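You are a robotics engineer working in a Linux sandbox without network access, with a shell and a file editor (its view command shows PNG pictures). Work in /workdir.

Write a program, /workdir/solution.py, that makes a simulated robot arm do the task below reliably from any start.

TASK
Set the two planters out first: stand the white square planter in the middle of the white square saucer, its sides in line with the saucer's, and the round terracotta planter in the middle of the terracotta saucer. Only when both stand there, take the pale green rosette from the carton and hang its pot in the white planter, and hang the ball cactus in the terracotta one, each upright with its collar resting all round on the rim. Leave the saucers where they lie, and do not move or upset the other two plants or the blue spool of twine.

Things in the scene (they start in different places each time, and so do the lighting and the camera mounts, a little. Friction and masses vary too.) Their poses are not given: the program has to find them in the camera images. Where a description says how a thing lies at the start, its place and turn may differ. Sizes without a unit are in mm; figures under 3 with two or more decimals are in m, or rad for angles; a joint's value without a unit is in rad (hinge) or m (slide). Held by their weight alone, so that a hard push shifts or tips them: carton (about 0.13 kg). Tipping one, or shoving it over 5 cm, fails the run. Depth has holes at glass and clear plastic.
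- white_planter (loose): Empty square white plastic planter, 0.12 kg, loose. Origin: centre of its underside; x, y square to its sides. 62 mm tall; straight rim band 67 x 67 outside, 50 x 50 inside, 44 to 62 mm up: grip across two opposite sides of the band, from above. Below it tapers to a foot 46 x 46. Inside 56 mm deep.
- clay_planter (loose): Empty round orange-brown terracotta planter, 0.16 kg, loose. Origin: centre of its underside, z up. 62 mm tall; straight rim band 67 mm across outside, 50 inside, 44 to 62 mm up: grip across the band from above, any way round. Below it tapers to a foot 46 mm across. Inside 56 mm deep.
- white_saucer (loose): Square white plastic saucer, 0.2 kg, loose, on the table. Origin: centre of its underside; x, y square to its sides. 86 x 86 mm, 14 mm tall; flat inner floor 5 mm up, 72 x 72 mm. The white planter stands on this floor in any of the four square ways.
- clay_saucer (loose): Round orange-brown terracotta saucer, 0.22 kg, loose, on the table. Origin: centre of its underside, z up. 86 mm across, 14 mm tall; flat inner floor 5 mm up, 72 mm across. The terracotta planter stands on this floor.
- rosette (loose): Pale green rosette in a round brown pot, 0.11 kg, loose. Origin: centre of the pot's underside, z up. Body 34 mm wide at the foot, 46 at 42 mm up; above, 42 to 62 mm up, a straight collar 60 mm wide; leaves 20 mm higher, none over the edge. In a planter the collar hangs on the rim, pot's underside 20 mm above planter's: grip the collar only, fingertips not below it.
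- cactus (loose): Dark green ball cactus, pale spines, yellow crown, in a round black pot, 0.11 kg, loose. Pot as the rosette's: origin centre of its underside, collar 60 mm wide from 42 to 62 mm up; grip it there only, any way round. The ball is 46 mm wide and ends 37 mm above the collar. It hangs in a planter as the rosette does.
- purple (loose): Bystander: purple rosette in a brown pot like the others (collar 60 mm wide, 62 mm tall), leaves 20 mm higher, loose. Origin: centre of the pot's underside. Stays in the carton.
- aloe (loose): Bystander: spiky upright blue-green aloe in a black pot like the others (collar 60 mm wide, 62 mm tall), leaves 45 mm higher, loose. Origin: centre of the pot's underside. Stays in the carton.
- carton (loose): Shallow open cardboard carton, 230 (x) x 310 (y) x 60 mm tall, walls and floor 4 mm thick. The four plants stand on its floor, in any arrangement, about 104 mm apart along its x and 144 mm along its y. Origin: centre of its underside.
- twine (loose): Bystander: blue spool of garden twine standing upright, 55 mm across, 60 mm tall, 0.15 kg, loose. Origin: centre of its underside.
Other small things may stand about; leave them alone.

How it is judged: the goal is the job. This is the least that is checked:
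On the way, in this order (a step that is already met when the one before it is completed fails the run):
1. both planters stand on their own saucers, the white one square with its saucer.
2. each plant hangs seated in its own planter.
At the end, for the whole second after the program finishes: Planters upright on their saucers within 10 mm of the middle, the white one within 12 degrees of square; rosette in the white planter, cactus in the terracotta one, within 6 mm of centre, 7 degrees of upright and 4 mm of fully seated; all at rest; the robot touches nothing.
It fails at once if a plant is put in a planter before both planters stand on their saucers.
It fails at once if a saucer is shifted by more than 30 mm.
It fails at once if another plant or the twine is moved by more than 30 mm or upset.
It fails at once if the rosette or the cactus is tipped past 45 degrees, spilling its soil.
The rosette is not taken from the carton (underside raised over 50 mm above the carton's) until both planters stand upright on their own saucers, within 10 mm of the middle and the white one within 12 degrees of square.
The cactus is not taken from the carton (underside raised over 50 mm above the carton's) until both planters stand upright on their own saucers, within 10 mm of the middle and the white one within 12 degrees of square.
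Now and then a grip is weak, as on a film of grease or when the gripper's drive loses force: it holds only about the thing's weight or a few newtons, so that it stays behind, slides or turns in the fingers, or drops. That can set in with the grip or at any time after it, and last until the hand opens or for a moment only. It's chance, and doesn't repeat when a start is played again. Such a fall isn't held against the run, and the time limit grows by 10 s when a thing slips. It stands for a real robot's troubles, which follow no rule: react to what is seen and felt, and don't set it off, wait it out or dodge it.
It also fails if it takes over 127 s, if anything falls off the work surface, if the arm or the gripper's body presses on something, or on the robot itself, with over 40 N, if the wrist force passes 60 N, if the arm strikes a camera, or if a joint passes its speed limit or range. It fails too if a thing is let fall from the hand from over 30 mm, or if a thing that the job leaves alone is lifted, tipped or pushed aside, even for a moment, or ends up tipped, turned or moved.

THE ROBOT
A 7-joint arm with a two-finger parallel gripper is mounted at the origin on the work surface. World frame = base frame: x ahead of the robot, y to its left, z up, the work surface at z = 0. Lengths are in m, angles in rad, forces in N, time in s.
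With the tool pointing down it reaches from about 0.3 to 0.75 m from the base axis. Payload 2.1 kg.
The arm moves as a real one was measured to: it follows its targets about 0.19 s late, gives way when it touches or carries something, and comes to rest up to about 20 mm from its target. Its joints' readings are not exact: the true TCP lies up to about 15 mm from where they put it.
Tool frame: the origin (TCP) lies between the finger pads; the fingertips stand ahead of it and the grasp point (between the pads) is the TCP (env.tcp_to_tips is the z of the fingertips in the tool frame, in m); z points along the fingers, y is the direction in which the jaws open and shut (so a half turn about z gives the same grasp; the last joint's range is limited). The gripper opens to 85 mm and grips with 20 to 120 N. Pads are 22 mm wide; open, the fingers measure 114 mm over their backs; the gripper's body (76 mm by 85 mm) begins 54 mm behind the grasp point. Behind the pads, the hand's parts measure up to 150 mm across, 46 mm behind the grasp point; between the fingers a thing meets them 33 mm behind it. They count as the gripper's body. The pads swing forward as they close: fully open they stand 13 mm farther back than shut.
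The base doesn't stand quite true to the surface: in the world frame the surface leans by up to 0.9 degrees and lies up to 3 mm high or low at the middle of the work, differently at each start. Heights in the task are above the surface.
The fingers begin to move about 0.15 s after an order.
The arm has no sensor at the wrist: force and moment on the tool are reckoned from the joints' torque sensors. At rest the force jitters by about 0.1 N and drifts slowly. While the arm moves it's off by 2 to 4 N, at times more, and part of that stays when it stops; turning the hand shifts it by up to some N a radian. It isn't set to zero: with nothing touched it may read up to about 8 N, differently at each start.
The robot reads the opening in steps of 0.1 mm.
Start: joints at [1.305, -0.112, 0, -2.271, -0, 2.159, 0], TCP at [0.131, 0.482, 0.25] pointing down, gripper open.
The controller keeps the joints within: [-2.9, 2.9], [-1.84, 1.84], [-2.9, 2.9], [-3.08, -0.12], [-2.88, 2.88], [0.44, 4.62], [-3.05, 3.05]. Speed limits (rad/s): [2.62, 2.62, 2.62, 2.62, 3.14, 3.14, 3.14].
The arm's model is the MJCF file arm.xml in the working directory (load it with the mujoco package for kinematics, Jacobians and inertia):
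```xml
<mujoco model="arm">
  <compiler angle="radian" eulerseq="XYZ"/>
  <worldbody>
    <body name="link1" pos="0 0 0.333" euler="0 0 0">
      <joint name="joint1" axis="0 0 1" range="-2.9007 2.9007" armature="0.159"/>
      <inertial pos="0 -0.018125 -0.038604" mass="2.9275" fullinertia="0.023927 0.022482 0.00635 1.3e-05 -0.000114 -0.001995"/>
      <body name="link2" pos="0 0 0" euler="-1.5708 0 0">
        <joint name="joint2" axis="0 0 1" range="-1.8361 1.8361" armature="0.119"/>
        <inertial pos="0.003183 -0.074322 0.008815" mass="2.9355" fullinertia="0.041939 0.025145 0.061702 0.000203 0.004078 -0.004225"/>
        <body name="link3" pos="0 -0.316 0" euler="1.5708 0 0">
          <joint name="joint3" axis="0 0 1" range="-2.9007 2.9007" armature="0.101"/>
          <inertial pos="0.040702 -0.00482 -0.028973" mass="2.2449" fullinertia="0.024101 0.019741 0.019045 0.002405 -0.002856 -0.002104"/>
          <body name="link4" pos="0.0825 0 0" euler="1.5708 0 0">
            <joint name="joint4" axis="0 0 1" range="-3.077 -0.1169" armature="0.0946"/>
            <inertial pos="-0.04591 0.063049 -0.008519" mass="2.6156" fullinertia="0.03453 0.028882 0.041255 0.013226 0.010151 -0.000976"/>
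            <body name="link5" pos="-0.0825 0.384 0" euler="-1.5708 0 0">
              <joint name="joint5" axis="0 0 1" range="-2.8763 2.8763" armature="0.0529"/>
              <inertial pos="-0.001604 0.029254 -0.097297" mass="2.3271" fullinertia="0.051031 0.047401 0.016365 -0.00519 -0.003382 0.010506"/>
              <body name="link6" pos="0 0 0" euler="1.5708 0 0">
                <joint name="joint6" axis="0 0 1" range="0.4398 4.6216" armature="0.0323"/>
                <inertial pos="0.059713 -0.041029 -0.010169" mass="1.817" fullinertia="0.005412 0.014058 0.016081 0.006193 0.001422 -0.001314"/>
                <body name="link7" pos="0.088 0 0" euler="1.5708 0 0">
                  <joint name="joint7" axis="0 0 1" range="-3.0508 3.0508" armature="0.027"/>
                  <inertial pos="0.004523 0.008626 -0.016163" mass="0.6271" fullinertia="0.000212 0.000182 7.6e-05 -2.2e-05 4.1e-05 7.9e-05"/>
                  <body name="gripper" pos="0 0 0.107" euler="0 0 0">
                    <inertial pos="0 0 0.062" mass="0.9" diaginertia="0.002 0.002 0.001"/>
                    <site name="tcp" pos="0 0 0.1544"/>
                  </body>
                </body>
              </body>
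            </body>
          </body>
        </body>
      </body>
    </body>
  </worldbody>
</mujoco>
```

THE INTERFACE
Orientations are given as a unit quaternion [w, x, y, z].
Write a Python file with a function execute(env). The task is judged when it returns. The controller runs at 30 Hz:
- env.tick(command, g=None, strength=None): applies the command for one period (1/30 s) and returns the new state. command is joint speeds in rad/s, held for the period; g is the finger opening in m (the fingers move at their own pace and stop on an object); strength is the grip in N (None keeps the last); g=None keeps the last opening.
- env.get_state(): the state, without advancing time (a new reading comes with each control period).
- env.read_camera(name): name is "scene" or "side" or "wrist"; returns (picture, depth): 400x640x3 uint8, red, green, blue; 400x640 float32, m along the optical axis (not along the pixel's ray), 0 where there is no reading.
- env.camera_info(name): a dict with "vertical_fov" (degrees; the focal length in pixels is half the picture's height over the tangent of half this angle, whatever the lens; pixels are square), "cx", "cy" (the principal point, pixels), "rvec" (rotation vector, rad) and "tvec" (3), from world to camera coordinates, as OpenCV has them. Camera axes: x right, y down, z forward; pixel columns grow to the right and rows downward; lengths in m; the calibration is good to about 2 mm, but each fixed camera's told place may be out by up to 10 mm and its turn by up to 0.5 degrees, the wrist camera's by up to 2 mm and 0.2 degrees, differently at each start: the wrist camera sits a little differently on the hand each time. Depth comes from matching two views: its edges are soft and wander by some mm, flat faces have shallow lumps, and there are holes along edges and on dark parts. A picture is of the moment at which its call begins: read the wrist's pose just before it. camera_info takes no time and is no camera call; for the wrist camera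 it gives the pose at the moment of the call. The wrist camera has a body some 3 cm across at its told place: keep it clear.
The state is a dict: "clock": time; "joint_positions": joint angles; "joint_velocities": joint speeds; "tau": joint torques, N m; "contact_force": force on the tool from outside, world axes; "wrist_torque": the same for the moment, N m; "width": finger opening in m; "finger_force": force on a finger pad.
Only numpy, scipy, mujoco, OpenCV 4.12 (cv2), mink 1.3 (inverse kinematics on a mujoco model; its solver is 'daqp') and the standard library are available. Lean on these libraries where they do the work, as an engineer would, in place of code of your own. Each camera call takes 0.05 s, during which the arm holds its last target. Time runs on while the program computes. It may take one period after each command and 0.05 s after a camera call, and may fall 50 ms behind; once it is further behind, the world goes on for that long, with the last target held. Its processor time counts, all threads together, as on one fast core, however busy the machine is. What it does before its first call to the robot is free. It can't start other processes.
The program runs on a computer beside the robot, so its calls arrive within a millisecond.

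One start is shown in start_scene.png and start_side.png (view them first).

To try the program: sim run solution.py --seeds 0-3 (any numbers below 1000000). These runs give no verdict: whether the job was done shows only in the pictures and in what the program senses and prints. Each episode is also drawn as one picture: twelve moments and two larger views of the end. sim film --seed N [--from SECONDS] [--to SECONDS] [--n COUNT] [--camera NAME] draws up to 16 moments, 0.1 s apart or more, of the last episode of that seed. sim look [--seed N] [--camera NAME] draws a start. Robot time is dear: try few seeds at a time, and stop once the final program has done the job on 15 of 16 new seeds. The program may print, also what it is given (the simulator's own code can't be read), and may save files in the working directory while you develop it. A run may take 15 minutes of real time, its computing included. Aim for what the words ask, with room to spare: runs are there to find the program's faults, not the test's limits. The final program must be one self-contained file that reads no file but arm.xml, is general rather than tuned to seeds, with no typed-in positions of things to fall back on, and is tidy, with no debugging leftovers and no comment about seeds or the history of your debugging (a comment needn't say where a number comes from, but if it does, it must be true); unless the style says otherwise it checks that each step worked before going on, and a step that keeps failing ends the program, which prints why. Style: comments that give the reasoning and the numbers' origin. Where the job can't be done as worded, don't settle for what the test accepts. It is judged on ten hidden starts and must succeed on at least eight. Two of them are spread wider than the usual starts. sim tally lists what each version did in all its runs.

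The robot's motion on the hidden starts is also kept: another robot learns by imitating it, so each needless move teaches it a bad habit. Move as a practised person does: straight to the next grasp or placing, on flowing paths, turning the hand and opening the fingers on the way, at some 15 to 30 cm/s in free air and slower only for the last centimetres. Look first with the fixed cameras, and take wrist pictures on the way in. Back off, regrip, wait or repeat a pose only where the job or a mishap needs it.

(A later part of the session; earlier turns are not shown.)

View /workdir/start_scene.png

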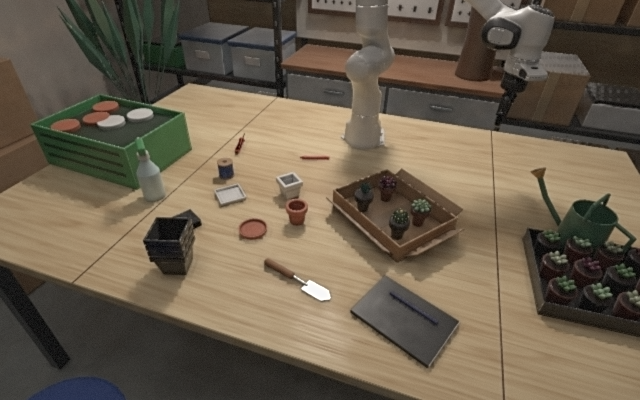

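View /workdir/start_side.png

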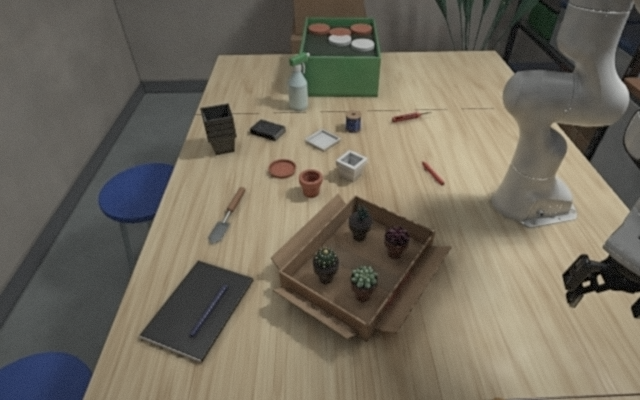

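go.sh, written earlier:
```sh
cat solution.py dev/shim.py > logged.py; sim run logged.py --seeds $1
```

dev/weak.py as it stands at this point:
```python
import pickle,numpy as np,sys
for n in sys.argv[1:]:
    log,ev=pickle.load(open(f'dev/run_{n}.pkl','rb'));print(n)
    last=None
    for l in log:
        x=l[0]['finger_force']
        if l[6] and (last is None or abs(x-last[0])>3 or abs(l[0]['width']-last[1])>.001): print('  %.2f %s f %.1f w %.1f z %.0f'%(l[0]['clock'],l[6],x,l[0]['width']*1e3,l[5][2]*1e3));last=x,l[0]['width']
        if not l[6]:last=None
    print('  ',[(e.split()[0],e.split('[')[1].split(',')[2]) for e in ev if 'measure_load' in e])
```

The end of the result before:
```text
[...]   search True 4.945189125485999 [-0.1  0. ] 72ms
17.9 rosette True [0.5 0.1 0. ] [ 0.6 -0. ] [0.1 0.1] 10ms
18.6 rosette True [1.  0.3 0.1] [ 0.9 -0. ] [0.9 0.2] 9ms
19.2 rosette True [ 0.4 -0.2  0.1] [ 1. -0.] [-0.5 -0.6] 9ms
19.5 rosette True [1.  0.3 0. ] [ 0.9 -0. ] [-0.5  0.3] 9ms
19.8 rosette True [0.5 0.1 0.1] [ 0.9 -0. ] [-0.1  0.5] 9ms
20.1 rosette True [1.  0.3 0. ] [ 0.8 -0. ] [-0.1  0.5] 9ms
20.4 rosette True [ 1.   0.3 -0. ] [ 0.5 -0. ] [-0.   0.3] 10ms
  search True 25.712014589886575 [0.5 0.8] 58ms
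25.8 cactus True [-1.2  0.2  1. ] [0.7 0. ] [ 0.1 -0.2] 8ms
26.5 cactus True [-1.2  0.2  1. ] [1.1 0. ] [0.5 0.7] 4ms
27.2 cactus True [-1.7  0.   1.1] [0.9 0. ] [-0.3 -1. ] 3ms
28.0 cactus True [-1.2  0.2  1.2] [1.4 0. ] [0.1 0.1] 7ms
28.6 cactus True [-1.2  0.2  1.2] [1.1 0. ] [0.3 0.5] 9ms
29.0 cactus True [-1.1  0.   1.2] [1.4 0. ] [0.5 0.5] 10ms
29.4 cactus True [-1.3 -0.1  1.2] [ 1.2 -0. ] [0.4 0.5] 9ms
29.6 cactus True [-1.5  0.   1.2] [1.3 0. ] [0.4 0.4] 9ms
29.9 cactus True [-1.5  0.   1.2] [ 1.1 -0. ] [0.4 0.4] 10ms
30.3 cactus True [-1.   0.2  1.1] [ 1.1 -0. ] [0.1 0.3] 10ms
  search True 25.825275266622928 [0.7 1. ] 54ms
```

```bash
cd /workdir; rm dev/pic_*; sh go.sh 5-12 > dev/out.txt; grep -v drawn dev/out.txt; cat > dev/weak.py <<'E'
import pickle,numpy as np,sys,re
for n in sys.argv[1:] or re.findall(r'log (\d+)',open('dev/out.txt').read()):
    log,ev=pickle.load(open(f'dev/run_{n}.pkl','rb'));print(n)
    for nm in('white planter','terracotta planter','rosette','cactus'):
        L=[l for l in log if l[6]==nm]
        if not L:continue
        t0,t1=L[0][0]['clock'],L[-1][0]['clock'];hz=[(e.split()[0],e.split('[')[1].split(',')[2].strip()) for e in ev if 'measure_load' in e and t0<=float(e.split()[0])<=t1]
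        if min(l[0]['finger_force'] for l in L[2:])>38 and np.ptp([float(h[1]) for h in hz])<2:continue
        last=None;o=[]
        for l in L:
            x=l[0]['finger_force']
            if last is None or abs(x-last[0])>4 or abs(l[0]['width']-last[1])>.001: o.append('%.2f f%.0f w%.1f z%.0f'%(l[0]['clock'],x,l[0]['width']*1e3,l[5][2]*1e3));last=x,l[0]['width']
        print('  ',nm,' | '.join(o));print('     ',hz)
E
python dev/weak.py
```

```text
seed 5: ran (37.02 s, 0.8 s of it while the program computed)
  peaks (forces smoothed over 0.04 s; joint_speed as a share of its limit): {'wrist_N': 10.91, 'joint_speed': 0.68}
  printed:
      8.4 terracotta planter off 1.0 high 0.4 askew 0.0
    14.0 s: the white planter caught on the white saucer
    the white planter is 12 mm off centre, 4 mm high, 6 degrees askew and leans by 17
      18.9 white planter off 1.8 high -0.1 askew 0.0
      26.2 rosette off 1.8 high 0.5 askew 0.0
      34.5 cactus off 1.4 high 0.6 askew 0.0
    Done: both plants hang in their planters.
    log 728355
seed 6: ran (33.87 s, 0.65 s of it while the program computed)
  peaks (forces smoothed over 0.04 s; joint_speed as a share of its limit): {'wrist_N': 12.92, 'joint_speed': 0.36}
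  printed:
      7.9 white planter off 1.0 high -0.1 askew 0.0
      14.4 terracotta planter off 1.1 high 0.2 askew 0.0
      23.2 rosette off 1.5 high 0.5 askew 0.0
      31.5 cactus off 0.7 high 0.7 askew 0.0
    Done: both plants hang in their planters.
    log 626850
seed 7: ran (33.54 s, 0.68 s of it while the program computed)
  peaks (forces smoothed over 0.04 s; joint_speed as a share of its limit): {'wrist_N': 11.38, 'joint_speed': 0.53}
  printed:
      8.5 white planter off 0.7 high 0.5 askew -0.1
      13.8 terracotta planter off 0.7 high 0.4 askew 0.0
      21.9 rosette off 1.1 high 0.7 askew -0.0
      31.1 cactus off 1.8 high 0.5 askew 0.0
    Done: both plants hang in their planters.
    log 612362
seed 8: ran (37.02 s, 0.53 s of it while the program computed)
  peaks (forces smoothed over 0.04 s; joint_speed as a share of its limit): {'wrist_N': 11.02, 'joint_speed': 0.32}
  printed:
      8.2 white planter off 1.2 high 0.3 askew 0.0
      14.7 terracotta planter off 1.1 high 0.2 askew 0.0
      24.0 rosette off 1.9 high 0.5 askew 0.0
      34.7 cactus off 2.1 high 0.5 askew 0.0
    Done: both plants hang in their planters.
    log 156791
seed 9: ran (40.38 s, 0.6 s of it while the program computed)
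  peaks (forces smoothed over 0.04 s; joint_speed as a share of its limit): {'wrist_N': 10.21, 'joint_speed': 0.33}
  printed:
    5.7 s: the terracotta planter slipped from the fingers
    the terracotta planter is 420 mm off centre, -8 mm high, 0 degrees askew and leans by 0
      12.1 terracotta planter off 1.4 high 0.2 askew 0.0
      17.9 white planter off 1.4 high 0.1 askew 0.0
      28.1 rosette off 1.4 high 0.6 askew -0.0
      38.0 cactus off 1.6 high 0.6 askew 0.0
    Done: both plants hang in their planters.
    log 265938
seed 10: ran (1.51 s, 0.11 s of it while the program computed)
  peaks (forces smoothed over 0.04 s; joint_speed as a share of its limit): {'wrist_N': 0.05, 'joint_speed': 0.0}
  printed:
    Stopped: cannot find the terracotta planter.
    log 806764
seed 11: ran (33.89 s, 0.56 s of it while the program computed)
  peaks (forces smoothed over 0.04 s; joint_speed as a share of its limit): {'wrist_N': 10.59, 'joint_speed': 0.64}
  printed:
      8.1 terracotta planter off 0.7 high 0.2 askew 0.0
      14.6 white planter off 1.5 high -0.2 askew 0.0
      21.8 rosette off 0.5 high 0.8 askew 0.0
      31.6 cactus off 1.6 high 0.5 askew 0.0
    Done: both plants hang in their planters.
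    log 003352
seed 12: ran (1.52 s, 0.12 s of it while the program computed)
  peaks (forces smoothed over 0.04 s; joint_speed as a share of its limit): {'wrist_N': 0.04, 'joint_speed': 0.0}
  printed:
    Stopped: cannot find the terracotta planter.
    log 195913
8 run
728355
   white planter 11.15 f55 w66.1 z64
      [('11.20', '0.7'), ('11.88', '0.7'), ('12.60', '0.7'), ('12.88', '0.7'), ('13.20', '0.7'), ('13.48', '0.7'), ('13.80', '0.7'), ('16.85', '2.7'), ('17.17', '2.6'), ('17.45', '2.4'), ('17.77', '2.4'), ('18.08', '2.4')]
626850
612362
   terracotta planter 11.18 f55 w65.5 z68 | 11.33 f55 w64.2 z67 | 11.43 f34 w64.6 z69 | 13.40 f30 w64.7 z76
      [('11.23', '2.3'), ('11.95', '2.6'), ('12.23', '2.6'), ('12.55', '2.6'), ('12.87', '2.6')]
156791
265938
   white planter 15.42 f60 w65.6 z70 | 15.60 f47 w66.0 z69 | 15.63 f22 w66.5 z69
      [('15.47', '1.5'), ('16.08', '1.9'), ('16.40', '1.9'), ('16.68', '1.9'), ('17.00', '1.9')]
   terracotta planter 5.27 f56 w65.7 z68 | 5.45 f47 w66.0 z67 | 5.48 f8 w67.0 z67 | 5.52 f9 w65.2 z68 | 5.68 f0 w59.5 z82 | 8.68 f59 w64.1 z68
      [('5.32', '2.0'), ('8.73', '2.3'), ('9.45', '2.3'), ('10.13', '2.4'), ('10.45', '2.3'), ('10.73', '2.4'), ('11.05', '2.4')]
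806764
003352
   rosette 18.17 f54 w58.1 z68 | 19.33 f28 w58.9 z158 | 19.37 f12 w59.5 z159 | 19.47 f76 w57.2 z159 | 19.55 f106 w56.2 z159
      [('18.22', '0.4'), ('18.90', '0.5'), ('19.52', '-3.2'), ('19.83', '-3.3'), ('20.15', '-3.3'), ('20.43', '-3.3'), ('20.75', '-3.4')]
195913
```

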